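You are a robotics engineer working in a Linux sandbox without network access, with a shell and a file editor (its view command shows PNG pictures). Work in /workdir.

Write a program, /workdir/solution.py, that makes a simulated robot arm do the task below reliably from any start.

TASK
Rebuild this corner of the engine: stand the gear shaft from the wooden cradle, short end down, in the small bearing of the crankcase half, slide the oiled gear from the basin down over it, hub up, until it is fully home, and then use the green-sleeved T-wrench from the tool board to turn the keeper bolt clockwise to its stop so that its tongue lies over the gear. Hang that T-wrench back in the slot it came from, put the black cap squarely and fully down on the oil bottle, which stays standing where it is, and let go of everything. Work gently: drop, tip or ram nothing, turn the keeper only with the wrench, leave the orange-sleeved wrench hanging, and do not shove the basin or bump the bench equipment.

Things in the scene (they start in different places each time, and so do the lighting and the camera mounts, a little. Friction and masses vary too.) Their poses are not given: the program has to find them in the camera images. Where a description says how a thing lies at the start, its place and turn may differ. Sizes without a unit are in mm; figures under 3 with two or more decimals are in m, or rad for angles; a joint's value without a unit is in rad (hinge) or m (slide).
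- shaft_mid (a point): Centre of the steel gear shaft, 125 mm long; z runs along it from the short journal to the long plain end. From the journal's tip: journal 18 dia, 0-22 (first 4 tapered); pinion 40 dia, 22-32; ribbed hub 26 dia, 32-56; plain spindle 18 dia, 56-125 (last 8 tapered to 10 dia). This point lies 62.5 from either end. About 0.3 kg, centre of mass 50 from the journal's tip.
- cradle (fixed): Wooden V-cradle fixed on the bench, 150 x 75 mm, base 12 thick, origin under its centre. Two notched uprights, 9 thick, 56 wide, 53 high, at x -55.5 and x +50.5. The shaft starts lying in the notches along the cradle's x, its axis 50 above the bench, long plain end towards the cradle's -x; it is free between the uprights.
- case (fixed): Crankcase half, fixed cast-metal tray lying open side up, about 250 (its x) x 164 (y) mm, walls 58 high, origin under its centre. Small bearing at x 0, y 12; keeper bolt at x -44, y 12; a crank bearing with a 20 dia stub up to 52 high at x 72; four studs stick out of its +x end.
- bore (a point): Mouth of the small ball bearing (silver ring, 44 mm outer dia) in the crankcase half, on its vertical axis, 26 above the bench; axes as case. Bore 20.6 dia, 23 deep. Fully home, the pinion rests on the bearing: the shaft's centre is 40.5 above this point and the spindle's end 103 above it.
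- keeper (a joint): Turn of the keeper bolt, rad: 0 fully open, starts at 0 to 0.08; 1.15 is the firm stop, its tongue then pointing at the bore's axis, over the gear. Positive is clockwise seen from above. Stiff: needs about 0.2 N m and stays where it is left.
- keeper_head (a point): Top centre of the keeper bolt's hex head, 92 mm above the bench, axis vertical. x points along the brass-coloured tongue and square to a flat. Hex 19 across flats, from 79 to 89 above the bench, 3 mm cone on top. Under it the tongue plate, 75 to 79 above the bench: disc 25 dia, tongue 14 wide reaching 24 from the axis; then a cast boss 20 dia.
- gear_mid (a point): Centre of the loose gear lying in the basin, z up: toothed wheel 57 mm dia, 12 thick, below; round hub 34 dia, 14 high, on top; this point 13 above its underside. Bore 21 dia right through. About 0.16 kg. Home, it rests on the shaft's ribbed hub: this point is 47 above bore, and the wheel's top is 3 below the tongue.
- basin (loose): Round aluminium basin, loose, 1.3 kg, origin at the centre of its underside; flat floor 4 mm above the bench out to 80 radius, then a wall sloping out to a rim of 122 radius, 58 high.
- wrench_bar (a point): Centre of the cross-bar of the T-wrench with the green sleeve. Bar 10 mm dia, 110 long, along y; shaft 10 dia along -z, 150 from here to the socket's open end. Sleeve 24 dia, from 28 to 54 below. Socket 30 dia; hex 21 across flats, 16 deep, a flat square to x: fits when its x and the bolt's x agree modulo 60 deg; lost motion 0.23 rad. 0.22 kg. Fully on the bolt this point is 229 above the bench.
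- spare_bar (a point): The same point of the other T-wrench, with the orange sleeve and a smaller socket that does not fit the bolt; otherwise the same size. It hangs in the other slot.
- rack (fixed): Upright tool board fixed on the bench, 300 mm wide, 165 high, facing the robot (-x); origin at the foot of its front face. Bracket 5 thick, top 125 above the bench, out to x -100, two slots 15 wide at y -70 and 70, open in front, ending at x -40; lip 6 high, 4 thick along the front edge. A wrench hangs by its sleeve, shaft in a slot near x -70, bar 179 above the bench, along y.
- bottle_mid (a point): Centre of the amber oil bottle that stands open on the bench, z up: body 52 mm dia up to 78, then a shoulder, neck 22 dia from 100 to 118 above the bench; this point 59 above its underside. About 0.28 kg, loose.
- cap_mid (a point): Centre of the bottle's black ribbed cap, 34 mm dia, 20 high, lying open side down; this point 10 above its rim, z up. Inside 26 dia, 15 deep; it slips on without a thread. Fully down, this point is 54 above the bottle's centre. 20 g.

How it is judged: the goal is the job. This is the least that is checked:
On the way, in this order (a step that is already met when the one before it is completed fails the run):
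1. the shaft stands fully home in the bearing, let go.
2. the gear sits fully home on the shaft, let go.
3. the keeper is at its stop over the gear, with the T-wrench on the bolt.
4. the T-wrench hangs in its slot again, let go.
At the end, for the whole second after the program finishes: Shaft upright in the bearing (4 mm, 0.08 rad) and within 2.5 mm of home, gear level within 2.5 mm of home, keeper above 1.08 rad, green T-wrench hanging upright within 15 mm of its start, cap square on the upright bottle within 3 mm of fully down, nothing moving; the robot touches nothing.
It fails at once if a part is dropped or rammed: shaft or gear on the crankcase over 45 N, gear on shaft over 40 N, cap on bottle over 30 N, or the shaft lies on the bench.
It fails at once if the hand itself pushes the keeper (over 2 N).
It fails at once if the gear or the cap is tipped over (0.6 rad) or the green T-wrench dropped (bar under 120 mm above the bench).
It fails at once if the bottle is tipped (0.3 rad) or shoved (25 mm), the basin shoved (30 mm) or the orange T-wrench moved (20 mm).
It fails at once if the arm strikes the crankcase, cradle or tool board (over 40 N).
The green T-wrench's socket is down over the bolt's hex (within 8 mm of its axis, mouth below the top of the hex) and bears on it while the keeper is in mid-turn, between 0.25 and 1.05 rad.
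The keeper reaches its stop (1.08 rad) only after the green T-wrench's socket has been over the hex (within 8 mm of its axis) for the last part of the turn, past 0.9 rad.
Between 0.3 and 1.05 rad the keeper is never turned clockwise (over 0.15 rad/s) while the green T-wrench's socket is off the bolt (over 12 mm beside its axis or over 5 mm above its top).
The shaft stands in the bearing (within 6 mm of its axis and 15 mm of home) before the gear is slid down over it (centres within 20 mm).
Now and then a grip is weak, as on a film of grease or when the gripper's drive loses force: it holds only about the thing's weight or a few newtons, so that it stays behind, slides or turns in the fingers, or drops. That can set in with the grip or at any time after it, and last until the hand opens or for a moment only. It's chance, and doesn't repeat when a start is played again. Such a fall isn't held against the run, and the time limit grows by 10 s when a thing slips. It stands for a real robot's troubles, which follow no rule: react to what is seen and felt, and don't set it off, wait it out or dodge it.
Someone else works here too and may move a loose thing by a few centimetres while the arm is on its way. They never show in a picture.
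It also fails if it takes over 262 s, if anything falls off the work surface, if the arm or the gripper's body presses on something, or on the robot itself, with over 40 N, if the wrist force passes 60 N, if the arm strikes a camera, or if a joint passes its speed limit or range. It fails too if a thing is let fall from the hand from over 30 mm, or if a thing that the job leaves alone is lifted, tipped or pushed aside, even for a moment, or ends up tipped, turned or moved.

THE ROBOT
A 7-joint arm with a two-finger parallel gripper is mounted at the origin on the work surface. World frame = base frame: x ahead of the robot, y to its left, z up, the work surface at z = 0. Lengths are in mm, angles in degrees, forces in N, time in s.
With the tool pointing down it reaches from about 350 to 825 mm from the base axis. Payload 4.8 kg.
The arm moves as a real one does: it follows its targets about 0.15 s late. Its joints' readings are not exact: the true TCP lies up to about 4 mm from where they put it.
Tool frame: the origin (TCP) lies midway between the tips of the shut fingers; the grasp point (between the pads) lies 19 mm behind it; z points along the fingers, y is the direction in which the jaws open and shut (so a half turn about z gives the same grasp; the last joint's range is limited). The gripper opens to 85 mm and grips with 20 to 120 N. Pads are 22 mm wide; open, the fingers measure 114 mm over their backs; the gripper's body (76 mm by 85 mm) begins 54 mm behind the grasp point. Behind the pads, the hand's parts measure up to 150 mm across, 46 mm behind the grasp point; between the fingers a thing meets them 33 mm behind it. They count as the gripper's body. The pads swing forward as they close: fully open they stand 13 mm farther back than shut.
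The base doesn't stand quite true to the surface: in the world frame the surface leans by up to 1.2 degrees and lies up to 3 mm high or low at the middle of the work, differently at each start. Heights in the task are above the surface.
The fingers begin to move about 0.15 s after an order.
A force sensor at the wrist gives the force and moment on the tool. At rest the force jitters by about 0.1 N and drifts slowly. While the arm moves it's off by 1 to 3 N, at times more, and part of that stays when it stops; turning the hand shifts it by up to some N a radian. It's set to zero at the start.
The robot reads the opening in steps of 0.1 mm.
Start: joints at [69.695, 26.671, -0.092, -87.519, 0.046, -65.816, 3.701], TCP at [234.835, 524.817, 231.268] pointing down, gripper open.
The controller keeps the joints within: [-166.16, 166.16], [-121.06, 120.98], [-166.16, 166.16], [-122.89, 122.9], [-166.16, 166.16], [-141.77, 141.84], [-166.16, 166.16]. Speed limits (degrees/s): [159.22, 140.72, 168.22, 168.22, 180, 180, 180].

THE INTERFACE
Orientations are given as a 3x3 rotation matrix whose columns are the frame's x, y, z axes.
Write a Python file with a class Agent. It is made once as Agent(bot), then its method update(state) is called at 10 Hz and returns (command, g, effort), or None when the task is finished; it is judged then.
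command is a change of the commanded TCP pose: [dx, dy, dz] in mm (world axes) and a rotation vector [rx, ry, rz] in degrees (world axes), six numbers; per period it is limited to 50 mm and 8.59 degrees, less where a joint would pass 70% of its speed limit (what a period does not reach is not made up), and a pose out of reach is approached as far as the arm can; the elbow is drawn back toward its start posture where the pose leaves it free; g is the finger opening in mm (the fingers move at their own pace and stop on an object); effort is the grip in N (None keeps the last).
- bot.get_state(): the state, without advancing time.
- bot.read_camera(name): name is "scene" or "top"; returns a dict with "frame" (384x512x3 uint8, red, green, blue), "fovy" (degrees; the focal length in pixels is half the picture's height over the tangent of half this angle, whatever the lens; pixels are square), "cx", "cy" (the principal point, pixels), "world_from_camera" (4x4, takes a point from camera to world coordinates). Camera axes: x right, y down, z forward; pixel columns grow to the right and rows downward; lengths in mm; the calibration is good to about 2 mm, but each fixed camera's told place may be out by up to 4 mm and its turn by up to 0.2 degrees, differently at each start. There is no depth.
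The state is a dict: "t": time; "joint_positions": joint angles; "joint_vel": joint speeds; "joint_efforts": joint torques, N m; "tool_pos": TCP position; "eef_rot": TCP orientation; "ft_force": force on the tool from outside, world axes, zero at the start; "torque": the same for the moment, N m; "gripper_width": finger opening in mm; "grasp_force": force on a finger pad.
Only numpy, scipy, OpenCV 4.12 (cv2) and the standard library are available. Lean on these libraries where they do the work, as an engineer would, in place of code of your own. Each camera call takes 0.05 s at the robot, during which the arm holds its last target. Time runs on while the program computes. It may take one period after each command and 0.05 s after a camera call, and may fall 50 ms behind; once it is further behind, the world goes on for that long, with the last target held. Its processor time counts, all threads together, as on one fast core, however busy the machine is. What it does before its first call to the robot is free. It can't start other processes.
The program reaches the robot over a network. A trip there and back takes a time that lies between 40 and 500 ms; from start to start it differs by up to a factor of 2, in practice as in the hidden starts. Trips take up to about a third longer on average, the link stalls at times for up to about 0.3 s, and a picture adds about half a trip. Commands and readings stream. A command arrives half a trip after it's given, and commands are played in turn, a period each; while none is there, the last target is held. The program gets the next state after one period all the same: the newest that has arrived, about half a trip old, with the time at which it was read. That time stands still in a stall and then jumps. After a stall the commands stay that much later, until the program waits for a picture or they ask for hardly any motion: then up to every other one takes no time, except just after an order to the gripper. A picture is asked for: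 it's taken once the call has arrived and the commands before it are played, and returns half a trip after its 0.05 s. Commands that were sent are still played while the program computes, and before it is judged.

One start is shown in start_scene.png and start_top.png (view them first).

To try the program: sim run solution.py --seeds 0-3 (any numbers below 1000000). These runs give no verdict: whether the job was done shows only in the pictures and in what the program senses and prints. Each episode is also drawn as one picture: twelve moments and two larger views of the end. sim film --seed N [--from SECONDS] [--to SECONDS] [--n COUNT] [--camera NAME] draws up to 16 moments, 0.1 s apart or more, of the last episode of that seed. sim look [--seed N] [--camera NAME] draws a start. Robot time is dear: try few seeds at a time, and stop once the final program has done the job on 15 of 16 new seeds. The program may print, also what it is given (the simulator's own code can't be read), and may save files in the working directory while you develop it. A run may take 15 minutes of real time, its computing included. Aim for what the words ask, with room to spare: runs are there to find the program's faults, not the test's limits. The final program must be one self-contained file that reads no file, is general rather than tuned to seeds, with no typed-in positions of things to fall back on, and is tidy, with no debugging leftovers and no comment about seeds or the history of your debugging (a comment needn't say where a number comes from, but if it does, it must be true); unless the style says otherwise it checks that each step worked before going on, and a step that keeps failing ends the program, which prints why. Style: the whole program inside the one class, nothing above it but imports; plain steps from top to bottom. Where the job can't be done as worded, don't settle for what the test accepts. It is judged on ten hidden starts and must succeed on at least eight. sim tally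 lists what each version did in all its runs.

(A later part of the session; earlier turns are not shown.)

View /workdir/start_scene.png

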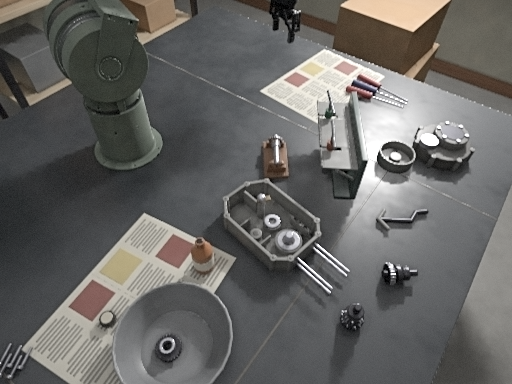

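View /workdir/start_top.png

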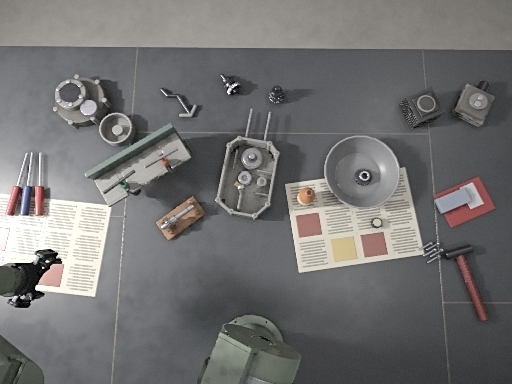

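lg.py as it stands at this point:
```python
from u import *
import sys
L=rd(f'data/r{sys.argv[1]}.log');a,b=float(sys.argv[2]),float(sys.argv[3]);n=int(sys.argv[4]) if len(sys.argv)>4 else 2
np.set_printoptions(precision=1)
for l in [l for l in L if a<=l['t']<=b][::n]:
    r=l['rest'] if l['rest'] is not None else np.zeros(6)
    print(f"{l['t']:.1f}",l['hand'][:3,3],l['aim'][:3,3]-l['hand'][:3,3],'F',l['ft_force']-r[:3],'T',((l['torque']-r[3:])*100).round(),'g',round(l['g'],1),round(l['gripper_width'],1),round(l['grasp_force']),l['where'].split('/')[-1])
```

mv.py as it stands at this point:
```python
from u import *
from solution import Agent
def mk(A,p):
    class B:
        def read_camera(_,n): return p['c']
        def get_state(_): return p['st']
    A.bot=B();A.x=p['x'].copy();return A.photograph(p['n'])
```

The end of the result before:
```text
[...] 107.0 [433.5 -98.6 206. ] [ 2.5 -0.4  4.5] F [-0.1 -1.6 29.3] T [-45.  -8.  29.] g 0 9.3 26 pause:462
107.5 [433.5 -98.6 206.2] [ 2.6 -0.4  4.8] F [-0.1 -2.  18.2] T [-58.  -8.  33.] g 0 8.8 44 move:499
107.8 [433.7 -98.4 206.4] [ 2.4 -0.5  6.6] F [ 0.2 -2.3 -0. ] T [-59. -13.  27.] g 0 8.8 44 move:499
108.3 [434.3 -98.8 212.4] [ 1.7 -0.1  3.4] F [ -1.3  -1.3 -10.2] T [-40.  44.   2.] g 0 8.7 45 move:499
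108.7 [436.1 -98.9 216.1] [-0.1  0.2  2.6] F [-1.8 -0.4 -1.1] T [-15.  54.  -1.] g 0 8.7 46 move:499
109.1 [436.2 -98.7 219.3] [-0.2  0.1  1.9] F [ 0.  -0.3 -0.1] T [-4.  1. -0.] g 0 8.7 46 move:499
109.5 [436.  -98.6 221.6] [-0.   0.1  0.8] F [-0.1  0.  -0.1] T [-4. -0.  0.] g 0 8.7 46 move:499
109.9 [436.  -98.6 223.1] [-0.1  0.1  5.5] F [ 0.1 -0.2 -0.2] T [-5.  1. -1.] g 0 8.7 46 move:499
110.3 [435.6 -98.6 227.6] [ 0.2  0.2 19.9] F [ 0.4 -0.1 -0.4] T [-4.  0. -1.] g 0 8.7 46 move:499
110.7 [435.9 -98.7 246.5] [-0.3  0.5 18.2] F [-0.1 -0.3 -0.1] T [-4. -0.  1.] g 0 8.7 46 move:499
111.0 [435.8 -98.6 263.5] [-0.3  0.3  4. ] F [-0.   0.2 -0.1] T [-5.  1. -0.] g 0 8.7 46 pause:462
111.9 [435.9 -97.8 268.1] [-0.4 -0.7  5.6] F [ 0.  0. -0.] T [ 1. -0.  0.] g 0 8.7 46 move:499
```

```bash
cd /workdir && cat > fault.txt <<'E'
_Plain = Agent
# tag -> (place in the program, periods to wait there, opening forced, periods it lasts)
FAULTS = {'29037': [('stand_shaft.*lift', 0, 20, 14), ('cap_bottle.*lift', 3, 40, 8)],
          '29365': [('turn_keeper', 60, 16, 12)],
          '29107': [('fit_gear.*lift', 4, 40, 8), ('draw_wrench_off', 4, 12, 25)]}
import re as _re
class Agent(_Plain):
    _n = None
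    def update(s, st):
        r = super().update(st)
        if r is None: return r
        if s._n is None: s._n = [0] * 4
        for k, (pat, wait, g, n) in enumerate(FAULTS.get(s._tag, [])):
            if s._n[k] > wait or _re.search(pat, s._where()): s._n[k] += 1
            if wait < s._n[k] <= wait + n:
                if s._n[k] == wait + 1: print('FAULT', pat, round(st['t'], 1))
                r = r[0], g, r[2]
        return r
E
cat dev.py fault.txt > dev2.py; sim run dev2.py --seeds 0,14,20,21 | grep -v drawn
```

```text
seed 0: ran (225.37 s, 3.04 s of it while the program computed)
  peaks (forces smoothed over 0.04 s; joint_speed as a share of its limit): {'wrist_N': 37.51, 'joint_speed': 0.56}
  printed:
    tag 29037
     grip shaft t=14 16.95 32 [ 63.1  -0.1 -36.8] [-3.7 -6.5  2.9]
    FAULT stand_shaft.*lift 13.3
    At 16 s: the shaft turns in the fingers
    At 32 s: the grip on the shaft is weak
     grip shaft t=47 16.95 32 [ 63.3  -0.2 -36.9] [-4.1 -8.6  3.9]
     insert shaft 10s [-0.1 -0.1  0.7] [ 0.1  1.5 23.8]
      shows shaft True [([0.2, 0.0], 0.57), ([-0.2, -0.2], 0.46)]
     grip gear t=80 31.95 21 [ -0.1  -0.2 -16.7] [ 0.2  0.1 -1.7]
     insert gear 13s [0.4 0.3 3.9] [-3.7  2.3 19.7]
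      shows gear True [([0.3, -0.3], 0.56)]
     grip wrench t=115 9.449999999999998 20 [  -1.5    1.  -158.5] [-0.3  0.  -2.4]
     insert wrench 10s [ 1.  -0.7 -2.6] [-1.7  0.2 12.3]
      keeper -2.542967694847142
      shows wrench True [([0.1, -1.9], 0.3), ([0.2, 1.5], 0.31)]
       see cap scene [0.16 0.04] 0.37 False
     grip cap t=183 32.7 20 [-0.7  0.2 -7. ] [ 0.1  0.1 -0.4]
    FAULT cap_bottle.*lift 183.7
    At 185 s: the fingers lost their hold on the cap
      shows cap False [([3.5, -1.8], 0.16), ([-3.5, 3.5], 0.29)]
       see cap scene [0.14 0.1 ] 0.46 False
     grip cap t=207 32.55 20 [-0.6  0.1 -6.7] [0.3 0.  0.1]
     insert cap 9s [-0.6 -0.1  0.9] [ 0.4 -0.2  0.1]
      shows cap True [([0.2, 0.8], 0.81)]
    Job done at 224 s
seed 14: ran (200.63 s, 3.06 s of it while the program computed)
  peaks (forces smoothed over 0.04 s; joint_speed as a share of its limit): {'wrist_N': 36.98, 'joint_speed': 0.59}
  printed:
    tag 29365
     grip shaft t=13 16.95 31 [ 68.8   0.8 -28.7] [-6.5 -5.3  4.4]
     insert shaft 10s [-0.4  0.6  1.1] [-0.3 -0.2  0.1]
      shows shaft True [([0.5, 0.5], 0.66), ([-0.4, -0.7], 0.46)]
     grip gear t=46 33.3 20 [ -0.3  -0.2 -16.8] [ 0.1 -0.3 -1.4]
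     insert gear 13s [-0.6  0.1  1.9] [-0.2 -0.8  0.4]
      shows gear True [([0.0, 0.2], 0.64)]
     grip wrench t=78 9.299999999999999 20 [  -1.3    0.5 -158.4] [-0.  -0.  -2.2]
     insert wrench 10s [ 0.8 -0.3 -2.6] [-1.2 -0.6 16.6]
    FAULT turn_keeper 101.5
    At 102 s: the fingers lost their hold on the wrench
      shows wrench False [([-4.5, -6.0], 0.13), ([-0.2, -6.0], 0.11)]
      shows wrench True [([-0.5, -0.5], 0.31), ([0.5, -0.1], 0.28)]
     grip wrench t=120 9.299999999999999 20 [-7.000e-01  1.000e-01 -1.585e+02] [ 0.2 -0.8 -8.5]
      keeper 46.87547056644161
     insert wrench 9s [ 0.7 -0.6 -0.7] [-0.4  1.5 13.1]
      keeper -4.1508258759537835
      shows wrench True [([0.1, -0.4], 0.26), ([0.6, 1.8], 0.25)]
     grip cap t=182 32.55 20 [-0.6  0.2 -7. ] [ 0.1 -0.3 -0.5]
     insert cap 9s [-0.5  0.1  1. ] [ 0.7 -0.6  0.4]
      shows cap True [([0.5, 0.2], 0.75)]
    Job done at 199 s
seed 20: ran (201.82 s, 2.68 s of it while the program computed)
  peaks (forces smoothed over 0.04 s; joint_speed as a share of its limit): {'wrist_N': 32.19, 'joint_speed': 0.62}; upsets: ['cap was moved 26 mm at 46.0 s']
  printed:
    tag 29107
     grip shaft t=14 16.95 29 [ 63.2  -0.2 -35.8] [-5.3 -2.5  3.3]
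     insert shaft 18s [1.9 0.4 2.2] [2.3 3.4 7.4]
      shows shaft True [([-0.4, 0.2], 0.66), ([0.3, 0.5], 0.47)]
       see bottle scene [ 0.26 -0.31] 0.07 False
     grip gear t=55 33.6 20 [  0.2  -0.3 -16.7] [ 0.2 -0.2 -1.9]
    FAULT fit_gear.*lift 55.2
    At 56 s: the fingers lost their hold on the gear
      shows gear False [([2.1, -0.1], 0.06), ([-0.9, 1.3], 0.19)]
       see bottle scene [1.25 2.25] 0.06 False
     grip gear t=79 33.6 20 [  0.1  -0.3 -16.6] [ 0.2 -0.2 -1.8]
     insert gear 13s [-0.5 -0.1  1.8] [-0.3 -1.5  0.4]
      shows gear True [([0.1, -0.2], 0.53)]
     grip wrench t=113 9.299999999999999 20 [-1.000e-01 -4.000e-01 -1.584e+02] [-0.1 -0.1 -2.3]
     insert wrench 14s [-0.5  0.8 -1.5] [-1.5 -0.3 17.4]
    FAULT draw_wrench_off 149.3
    The wrench has slipped in the fingers
       slip [[-0.0, 0.0, 1.0], [0.0, 0.0, -9.0]]
      keeper -3.387616138123503
      shows wrench True [([-0.6, -1.0], 0.42), ([0.3, 0.5], 0.33)]
    The cap has moved
     grip cap t=183 32.99999999999999 20 [ 0.5 -0.  -6. ] [-0.1 -0.1 -0.6]
     insert cap 9s [0. 0. 1.] [-0.  -0.1  0.1]
      shows cap True [([0.0, -0.6], 0.87)]
    Job done at 200 s
seed 21: ran (165.52 s, 2.0 s of it while the program computed)
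  peaks (forces smoothed over 0.04 s; joint_speed as a share of its limit): {'wrist_N': 39.25, 'joint_speed': 0.5}
  printed:
    tag 32819
     grip shaft t=13 16.95 32 [ 62.2  -0.8 -36.1] [-10.1 -13.3  21.8]
     insert shaft 13s [-0.3  1.5 -0.8] [7.3 4.3 4.3]
      shows shaft True [([-0.5, 0.1], 0.54), ([0.7, 0.8], 0.31)]
     grip gear t=48 33.449999999999996 21 [  0.2  -0.2 -16.3] [-0.2 -0.  -2. ]
     insert gear 13s [-0.4 -0.2  1.9] [-1.1 -0.7  0.8]
      shows gear True [([-0.6, 0.1], 0.52)]
     grip wrench t=81 9.299999999999999 20 [  -1.6    0.9 -158.4] [-0.  -0.3 -2.3]
     insert wrench 10s [ 0.7 -0.6 -1.4] [-1.   0.4 14.4]
      keeper -2.1635174567182522
      shows wrench True [([0.2, -1.1], 0.41), ([-0.6, 0.1], 0.27)]
       see bottle scene [-0.04 -0.2 ] 0.06 False
     grip cap t=147 33.449999999999996 20 [-0.5 -0.6 -7. ] [ 0.1  0.1 -0.3]
     insert cap 8s [-0.5 -0.1  1.1] [-0.1  0.  -0.1]
      shows cap True [([0.2, -0.5], 0.82)]
    Job done at 164 s
4 run
```

```bash
cd /workdir && python3 lg.py 29037 30 33 1; echo;  python3 lg.py 29037 61 66 2; echo; python3 lg.py 29037 96 102 2; python3 - <<'E'
from mv import *
P=rd('data/r29037.pics')
for p in P:
    if 'work' not in p['where']: print(round(p['st']['t']),p['n'],p['x'][12:25].round(2),p['where'][:40])
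E
```

```text
30.0 [357.9 296.5  44.9] [-0.1 -0.4 -0.5] F [-0.   0.1 -0. ] T [ 0. -1.  0.] g 23 31.9 0 pause:462
30.1 [357.9 296.5  45. ] [ 0.1 -0.7 -0.1] F [-0.1 -0.1 -0.2] T [-1. -0.  0.] g 0 31.9 0 move:499
30.1 [357.9 296.5  45. ] [ 0.3 -0.9  0.3] F [-0.1 -0.2 -0. ] T [ 1. -1.  0.] g 0 31.9 0 move:499
30.3 [357.9 296.5  45. ] [ 0.3 -0.9  0.3] F [-0.1 -0.1 -0.1] T [ 1. -0.  0.] g 0 23.1 0 pause:462
30.4 [357.9 296.5  44.9] [ 0.3 -0.9  0.3] F [-0.  -0.2 -0. ] T [ 0. -1.  0.] g 0 22.9 0 pause:462
30.5 [357.9 296.5  44.9] [ 0.3 -0.9  0.3] F [-0.  -0.1 -0.1] T [ 1.  0. -1.] g 0 22.9 0 pause:462
30.6 [357.8 296.5  45. ] [ 0.3 -1.   0.3] F [-0.2 -0.6  0. ] T [-11.  12.  14.] g 0 18.3 1 pause:462
31.2 [357.8 296.5  45. ] [ 0.4 -0.9  0.3] F [-3.5 -2.2  0.2] T [-28.  52.  55.] g 0 17.6 11 pause:462
31.6 [357.8 296.5  45. ] [ 0.4 -0.9  0.3] F [-2.9 -2.3 -0.2] T [-30.  44.  50.] g 0 17.6 11 pause:462
31.7 [357.6 296.5  45.1] [ 0.6 -0.9  0.2] F [-0.6 -1.  -0.7] T [-20.   4.  16.] g 0 17.6 10 pause:462
31.8 [357.6 296.5  45.3] [ 0.6 -1.  -0. ] F [-0.7 -0.5 -0.8] T [-16.   6.  16.] g 0 17.6 10 pause:462
31.8 [357.6 296.5  45.3] [ 0.6 -1.  -0. ] F [1.3 0.6 0.2] T [  9. -15. -13.] g 32 17.6 10 pause:462
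32.4 [357.7 296.6  46.1] [ 0.4 -1.  -0.8] F [ 0.2 -0.1  0.1] T [-0. -2.  0.] g 32 17.6 10 pause:462
32.5 [357.7 296.6  46.1] [ 0.4 -1.1 -0.9] F [ 0.2 -0.   0.2] T [-1. -2. -0.] g 32 17.6 10 pause:462
32.6 [357.8 296.6  46.1] [ 0.4 -1.  -0.9] F [ 0.2 -0.  -0. ] T [-0. -2. -1.] g 32 17.6 10 pause:462

61.0 [537.2  65.5  94.4] [ 0.4  0.1 -5.4] F [ 0.5 -0.   0.1] T [-1.  0.  0.] g 0 16.9 31 feel:543
61.2 [537.   65.2  92.2] [ 0.5  0.4 -5.2] F [0.7 0.5 0.3] T [  1. -12.  10.] g 0 16.9 31 feel:543
61.4 [537.   65.1  90.4] [ 0.6  0.5 -5.4] F [1.  0.8 0.8] T [  0. -20.  17.] g 0 16.9 31 feel:543
61.6 [537.4  65.5  88.6] [ 0.1  0.2 -5.6] F [ 0.3  0.2 -0.1] T [1. 0. 1.] g 0 16.9 31 feel:543
61.8 [537.5  65.4  86.7] [ 0.1  0.2 -3.8] F [ 0.1  0.2 -0. ] T [-2.  1. -2.] g 0 16.9 31 feel:543
62.0 [537.3  65.3  85. ] [ 0.2  0.4 -2.2] F [0.2 0.3 0. ] T [-0.  1. -1.] g 0 16.9 31 feel:543
62.2 [537.2  65.2  84. ] [ 0.4  0.4 -1.8] F [0.4 0.1 0.1] T [-2. -3.  2.] g 0 16.9 31 feel:543
62.4 [537.7  66.5  83.6] [-0.2 -0.8 -1.9] F [-0.   0.4  0.1] T [-0.  1. -0.] g 0 16.9 31 feel:543
62.6 [537.7  66.5  83.6] [-0.2 -0.8 -2.3] F [-0.1 -0.1  0.4] T [-5.  2. -2.] g 0 16.9 31 feel:543
62.8 [537.7  66.4  82.6] [-0.1 -0.7 -1.8] F [ 0.2  0.1 -0.1] T [-1.  1. -0.] g 0 16.9 31 feel:543
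63.0 [537.7  66.4  81.9] [-0.1 -0.7 -1.7] F [ 0.1  0.3 -0.2] T [1. 1. 0.] g 0 16.9 31 feel:543
63.2 [537.7  66.4  81.6] [-0.1 -0.7 -1.9] F [0.1 0.1 0. ] T [-1.  1. -0.] g 0 16.9 31 feel:543
63.4 [537.8  66.5  80.9] [-0.2 -0.8 -1.7] F [0.2 0.2 0.2] T [-1.  2.  0.] g 0 16.9 31 feel:543
63.6 [537.7  66.2  80.4] [-0.2 -0.5 -1.6] F [ 0.3  0.1 -0.1] T [-0.  1.  0.] g 0 16.9 31 feel:543
63.8 [537.7  65.8  79.9] [-0.2 -0.1 -1.6] F [0.1 0.  1.1] T [-19.  -4.  -0.] g 0 16.9 31 feel:543
64.0 [537.7  65.7  79.7] [-0.1  0.   0.8] F [ 0.2 -1.1 12.2] T [-179.  -44.   -3.] g 0 16.9 32 pause:462
64.2 [537.6  65.5  79.6] [-0.1  0.1  0.9] F [ 0.2  1.3 22.9] T [-293.  -76.    4.] g 0 16.9 33 pause:462
64.4 [537.6  65.5  79.7] [-0.1  0.1  0.8] F [ 0.1  1.6 23.7] T [-303.  -78.    4.] g 0 16.9 33 pause:462
64.6 [537.6  65.6  79.6] [-0.1  0.1  0.9] F [ 0.1  1.6 23.6] T [-301.  -78.    5.] g 0 16.9 33 pause:462
64.8 [537.6  65.6  79.6] [-0.1  0.1  0.9] F [ 0.1  1.5 23.8] T [-301.  -79.    5.] g 28 16.9 33 pause:462
65.0 [537.6  65.6  79.6] [-0.1  0.1  0.9] F [ 0.1  1.6 23.8] T [-302.  -79.    5.] g 28 16.9 33 pause:462

96.0 [535.7  76.1 105.9] [ 0.1  0.1 -6.6] F [-0.2 -0.   0.3] T [-1. -0. -0.] g 0 31.8 20 feel:543
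96.2 [535.7  76.1 103.9] [ 0.1  0.1 -6.6] F [ 0.4 -0.   0.2] T [-1. -1. -0.] g 0 31.8 20 feel:543
96.4 [535.7  76.1 102. ] [ 0.1  0.1 -6.7] F [ 0.2  0.1 -0. ] T [-0.  1. -0.] g 0 31.8 20 feel:543
96.6 [535.7  76.2  99.9] [ 0.1  0.1 -6.6] F [-0.4  0.1  0.3] T [0. 1. 0.] g 0 31.8 20 feel:543
96.8 [535.7  76.2  97.9] [ 0.1  0.1 -6.6] F [0.  0.2 0.2] T [-0. -1.  0.] g 0 31.8 20 feel:543
97.0 [535.7  76.2  95.9] [ 0.1  0.1 -6.6] F [0.1 0.1 0.2] T [-1. -1.  0.] g 0 31.8 20 feel:543
97.2 [535.8  76.2  93.9] [ 0.   0.1 -6.6] F [ 0.1 -0.   0.3] T [ 0.  1. -1.] g 0 31.8 20 feel:543
97.4 [535.7  76.2  92. ] [ 0.1  0.1 -6.7] F [0.1 0.2 0.2] T [-0. -0. -0.] g 0 31.8 20 feel:543
97.6 [535.7  76.3  89.9] [ 0.1  0.1 -6.6] F [ 0.3 -0.1  0.2] T [-1. -2. -0.] g 0 31.8 20 feel:543
97.8 [535.7  76.3  87.9] [ 0.1  0.1 -5. ] F [-0.   0.1  0.3] T [-0. -1. -1.] g 0 31.8 20 feel:543
98.0 [535.8  76.3  85.9] [ 0.  0. -3.] F [0.2 0.  0. ] T [-2.  0.  1.] g 0 31.8 20 feel:543
98.2 [535.7  76.4  84. ] [ 0.1  0.  -1.6] F [ 0.2  0.1 -0.2] T [-0. -1. -1.] g 0 31.8 20 feel:543
98.4 [535.6  76.3  83.3] [ 0.2  0.1 -1.4] F [0.3 0.2 0.2] T [-0.  0. -1.] g 0 31.8 20 feel:543
98.6 [535.8  76.4  83.3] [-0.   0.  -1.9] F [0.3 0.1 0.3] T [ 0. -1. -0.] g 0 31.8 20 feel:543
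98.8 [536.1  76.4  83.2] [-0.3 -0.  -2.3] F [ 0.2 -0.2  0.2] T [ 0. -0. -0.] g 0 31.8 20 feel:543
99.0 [536.1  76.4  82.7] [-0.3 -0.   0.9] F [-2.5  2.3 22.5] T [44. 44. -1.] g 0 31.8 22 pause:462
99.2 [536.2  76.4  82.7] [-0.4 -0.1  0.8] F [-4.5  1.5 22.3] T [30. 84. -0.] g 0 31.8 22 pause:462
99.4 [536.2  76.4  82.7] [-0.4 -0.   0.9] F [-3.9  2.1 20.8] T [43. 74. -1.] g 0 31.8 22 pause:462
99.6 [536.2  76.4  82.7] [-0.4 -0.   0.8] F [-3.7  2.5 20. ] T [45. 70.  0.] g 0 31.8 22 pause:462
99.8 [536.2  76.4  82.7] [-0.4 -0.   0.8] F [-3.5  2.3 19.5] T [48. 66. -2.] g 44 31.8 22 pause:462
100.0 [536.2  76.4  82.8] [-0.4 -0.   0.8] F [-3.3  2.7 18.9] T [49. 64. -0.] g 44 31.8 22 pause:462
101.0 [534.7  76.5  82.7] [ 1.1 -0.2  6.8] F [0.  0.2 1.8] T [-0. -0.  1.] g 44 43.9 0 move:499
101.2 [535.   76.6  83.7] [ 0.8 -0.4 20.6] F [0.4 0.  1.6] T [-2. -0.  0.] g 44 43.9 0 move:499
101.4 [533.3  76.2  86. ] [ 2.5 -0.2 37.5] F [ 0.4 -0.3  1.6] T [-0. -1. -0.] g 44 43.9 0 move:499
101.6 [532.1  75.5  96.7] [ 3.6  0.3 46.1] F [ 0.1 -0.2  0.8] T [-2. -0.  0.] g 44 43.9 0 move:499
101.8 [535.4  77.1 118.1] [ 0.3 -1.5 39.6] F [ 0.5 -0.5  1.1] T [-1. -0. -1.] g 44 43.9 0 move:499
102.0 [535.9  76.6 137.8] [-0.1 -1.  25.7] F [0.2 0.2 2. ] T [-1. -1.  0.] g 44 43.9 0 move:499
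0 top [0. 0. 0. 0. 0. 0. 0. 0. 0. 0. 0. 0. 0.] 
1 scene [0. 0. 0. 0. 0. 0. 0. 0. 0. 0. 0. 0. 0.] 
5 scene [ -0.01  -0.02  -0.01   0.03  -0.01   0.02   0.     0.65   0.01   2.25 534.3   64.98 -12.26] show_hand:99/look:1009/look:467
5 top [ -0.01  -0.02  -0.01   0.03  -0.01   0.02   0.     0.65   0.01   2.25 534.3   64.98 -12.26] show_hand:99/look:1009/look:467
8 scene [  0.     0.01   0.01   0.05  -0.03   0.03   0.     0.71  -0.02   2.75 533.61  64.94 -12.26] stand_shaft:123/look:1009/look:467
12 scene [  0.     0.     0.07  -0.     0.07  -0.03   0.     0.7   -0.06   1.74 532.91  64.46 -12.26] stand_shaft:125/approach:344/look:1009/l
16 scene [  0.     0.     0.07  -0.     0.07  -0.03   0.     0.7   -0.06   1.74 532.91  64.46 -12.26] stand_back:107/look:1009/look:467
22 scene [  0.     0.     0.07  -0.     0.07  -0.03   0.     0.7   -0.06   1.74 532.91  64.46 -12.26] stand_back:111/look:1009/look:467
22 top [  0.     0.     0.07  -0.     0.07  -0.03   0.     0.7   -0.06   1.74 532.91  64.46 -12.26] stand_back:111/look:1009/look:467
26 scene [  0.01   0.01   0.08  -0.     0.06  -0.04   0.     0.71  -0.07   1.67 532.85  64.55 -12.26] stand_shaft:123/look:1009/look:467
30 scene [  0.01   0.01   0.08  -0.01   0.07  -0.04  -0.     0.7   -0.07   1.54 532.77  64.48 -12.26] stand_shaft:125/approach:344/look:1009/l
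32 scene [  0.01   0.01   0.08  -0.01   0.07  -0.04  -0.     0.7   -0.07   1.54 532.77  64.48 -12.26] stand_back:107/look:1009/look:467
38 scene [  0.01   0.01   0.08  -0.01   0.07  -0.04  -0.     0.7   -0.07   1.54 532.77  64.48 -12.26] stand_back:111/look:1009/look:467
38 top [  0.01   0.01   0.08  -0.01   0.07  -0.04  -0.     0.7   -0.07   1.54 532.77  64.48 -12.26] stand_back:111/look:1009/look:467
41 scene [  0.01   0.     0.08  -0.01   0.07  -0.04  -0.     0.7   -0.07   1.55 532.78  64.47 -12.26] stand_shaft:123/look:1009/look:467
46 scene [  0.01   0.01   0.08  -0.01   0.07  -0.05  -0.     0.7   -0.07   1.54 532.79  64.46 -12.26] stand_shaft:125/approach:344/look:1009/l
54 scene [  0.01   0.01   0.08  -0.01   0.07  -0.05  -0.     0.7   -0.07   1.54 532.79  64.46 -12.26] stand_shaft:135/inspect:1024/inspect:390
54 top [  0.01   0.01   0.08  -0.01   0.07  -0.05  -0.     0.7   -0.07   1.54 532.79  64.46 -12.26] stand_shaft:135/inspect:1024/inspect:390
56 scene [ -0.08   0.03   0.13  -0.02   0.12  -0.04  -0.     0.71  -0.07   1.58 532.89  64.67 -12.26] stand_shaft:136/insert:1021/insert:423/l
68 scene [ -0.08   0.03   0.13  -0.02   0.12  -0.04  -0.     0.71  -0.07   1.58 532.89  64.67 -12.26] stand_shaft:140/look:1009/look:467
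69 top [ -0.08   0.03   0.13  -0.02   0.12  -0.04  -0.     0.71  -0.07   1.58 532.89  64.67 -12.26] stand_shaft:140/look:1009/look:467
74 scene [ -0.09   0.03   0.16  -0.02   0.13  -0.04  -0.     0.71  -0.06   1.56 532.8   64.78 -12.26] fit_gear:188/pick_upright:330/look:1009/
76 scene [ -0.06   0.08   0.2    0.02   0.16   0.    -0.     0.51  -0.04   1.89 532.53  65.32 -12.26] fit_gear:188/pick_upright:330/look:1009/
79 scene [ -0.07   0.09   0.16   0.03   0.16   0.    -0.     0.58  -0.04   1.72 532.79  65.22 -12.26] fit_gear:188/pick_upright:336/approach:3
86 scene [ -0.07   0.09   0.16   0.03   0.16   0.    -0.     0.58  -0.04   1.72 532.79  65.22 -12.26] fit_gear:190/inspect:1024/inspect:390/lo
88 scene [ -0.08   0.06   0.2    0.03   0.17   0.05  -0.     0.58  -0.05   1.37 532.86  65.61 -12.26] fit_gear:191/insert:1021/insert:423/look
103 scene [ -0.08   0.06   0.2    0.03   0.17   0.05  -0.     0.58  -0.05   1.37 532.86  65.61 -12.26] fit_gear:194/look:1009/look:467
109 scene [ -0.08   0.05   0.2    0.03   0.17   0.05  -0.     0.58  -0.05   1.35 532.86  65.65 -12.26] close_keeper:201/take_wrench:221/look:10
114 scene [ -0.08   0.07   0.19   0.02   0.17   0.05  -0.     0.59  -0.06   1.35 532.8   65.55 -12.26] close_keeper:201/take_wrench:222/approac
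122 scene [ -0.08   0.07   0.19   0.02   0.17   0.05  -0.     0.59  -0.06   1.35 532.8   65.55 -12.26] close_keeper:213/inspect:1024/inspect:39
124 scene [ -0.08   0.05   0.19   0.02   0.17   0.03  -0.     0.58  -0.05   1.47 532.74  65.53 -12.26] close_keeper:214/insert:1021/insert:423/
153 scene [ -0.08   0.05   0.19   0.02   0.17   0.03  -0.     0.58  -0.05   1.47 532.74  65.53 -12.26] close_keeper:216/draw_wrench_off:271/ins
159 scene [ -0.08   0.06   0.19   0.02   0.16   0.03  -0.     0.58  -0.05   1.58 532.73  65.41 -12.26] hang_wrench:284/look:1009/look:467
172 scene [ -0.08   0.06   0.18   0.02   0.16   0.03  -0.     0.58  -0.05   1.58 532.72  65.39 -12.26] hang_wrench:293/look:1009/look:467
172 top [ -0.08   0.06   0.18   0.02   0.16   0.03  -0.     0.58  -0.05   1.58 532.72  65.39 -12.26] hang_wrench:293/look:1009/look:467
177 scene [ -0.08   0.07   0.19   0.01   0.16   0.03  -0.     0.6   -0.05   1.46 532.67  65.42 -12.26] cap_bottle:306/pick_upright:330/look:100
179 scene [ -0.09   0.07   0.21   0.04   0.16   0.02  -0.     0.58  -0.09   1.55 532.72  65.49 -12.26] cap_bottle:306/pick_upright:330/look:100
182 scene [ -0.1    0.07   0.22   0.02   0.15   0.01  -0.     0.58  -0.09   1.52 532.62  65.34 -12.26] cap_bottle:306/pick_upright:336/approach
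185 scene [ -0.1    0.07   0.22   0.02   0.15   0.01  -0.     0.58  -0.09   1.52 532.62  65.34 -12.26] stand_back:107/look:1009/look:467
194 scene [ -0.1    0.07   0.22   0.02   0.15   0.01  -0.     0.58  -0.09   1.52 532.62  65.34 -12.26] stand_back:111/look:1009/look:467
194 top [ -0.1    0.07   0.22   0.02   0.15   0.01  -0.     0.58  -0.09   1.52 532.62  65.34 -12.26] stand_back:111/look:1009/look:467
200 scene [ -0.1    0.07   0.21   0.02   0.16   0.    -0.     0.55  -0.12   1.9  532.65  65.1  -12.26] cap_bottle:306/pick_upright:330/look:100
202 scene [ -0.1    0.07   0.22   0.02   0.16  -0.    -0.     0.54  -0.19   1.94 532.69  65.11 -12.26] cap_bottle:306/pick_upright:330/look:100
205 scene [ -0.11   0.07   0.23   0.01   0.16  -0.    -0.     0.54  -0.19   1.89 532.65  65.03 -12.26] cap_bottle:306/pick_upright:336/approach
211 scene [ -0.11   0.07   0.23   0.01   0.16  -0.    -0.     0.54  -0.19   1.89 532.65  65.03 -12.26] cap_bottle:310/inspect:1024/inspect:390/
212 scene [ -0.12   0.07   0.22   0.01   0.15  -0.02  -0.     0.54  -0.19   2.03 532.63  64.86 -12.26] cap_bottle:310/inspect:1024/inspect:390/
214 scene [ -0.12   0.07   0.22   0.01   0.15  -0.02  -0.     0.54  -0.2    2.06 532.63  64.82 -12.26] cap_bottle:312/insert:1021/insert:423/lo
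224 scene [ -0.12   0.07   0.22   0.01   0.15  -0.02  -0.     0.54  -0.2    2.06 532.63  64.82 -12.26] cap_bottle:315/look:1009/look:467
```

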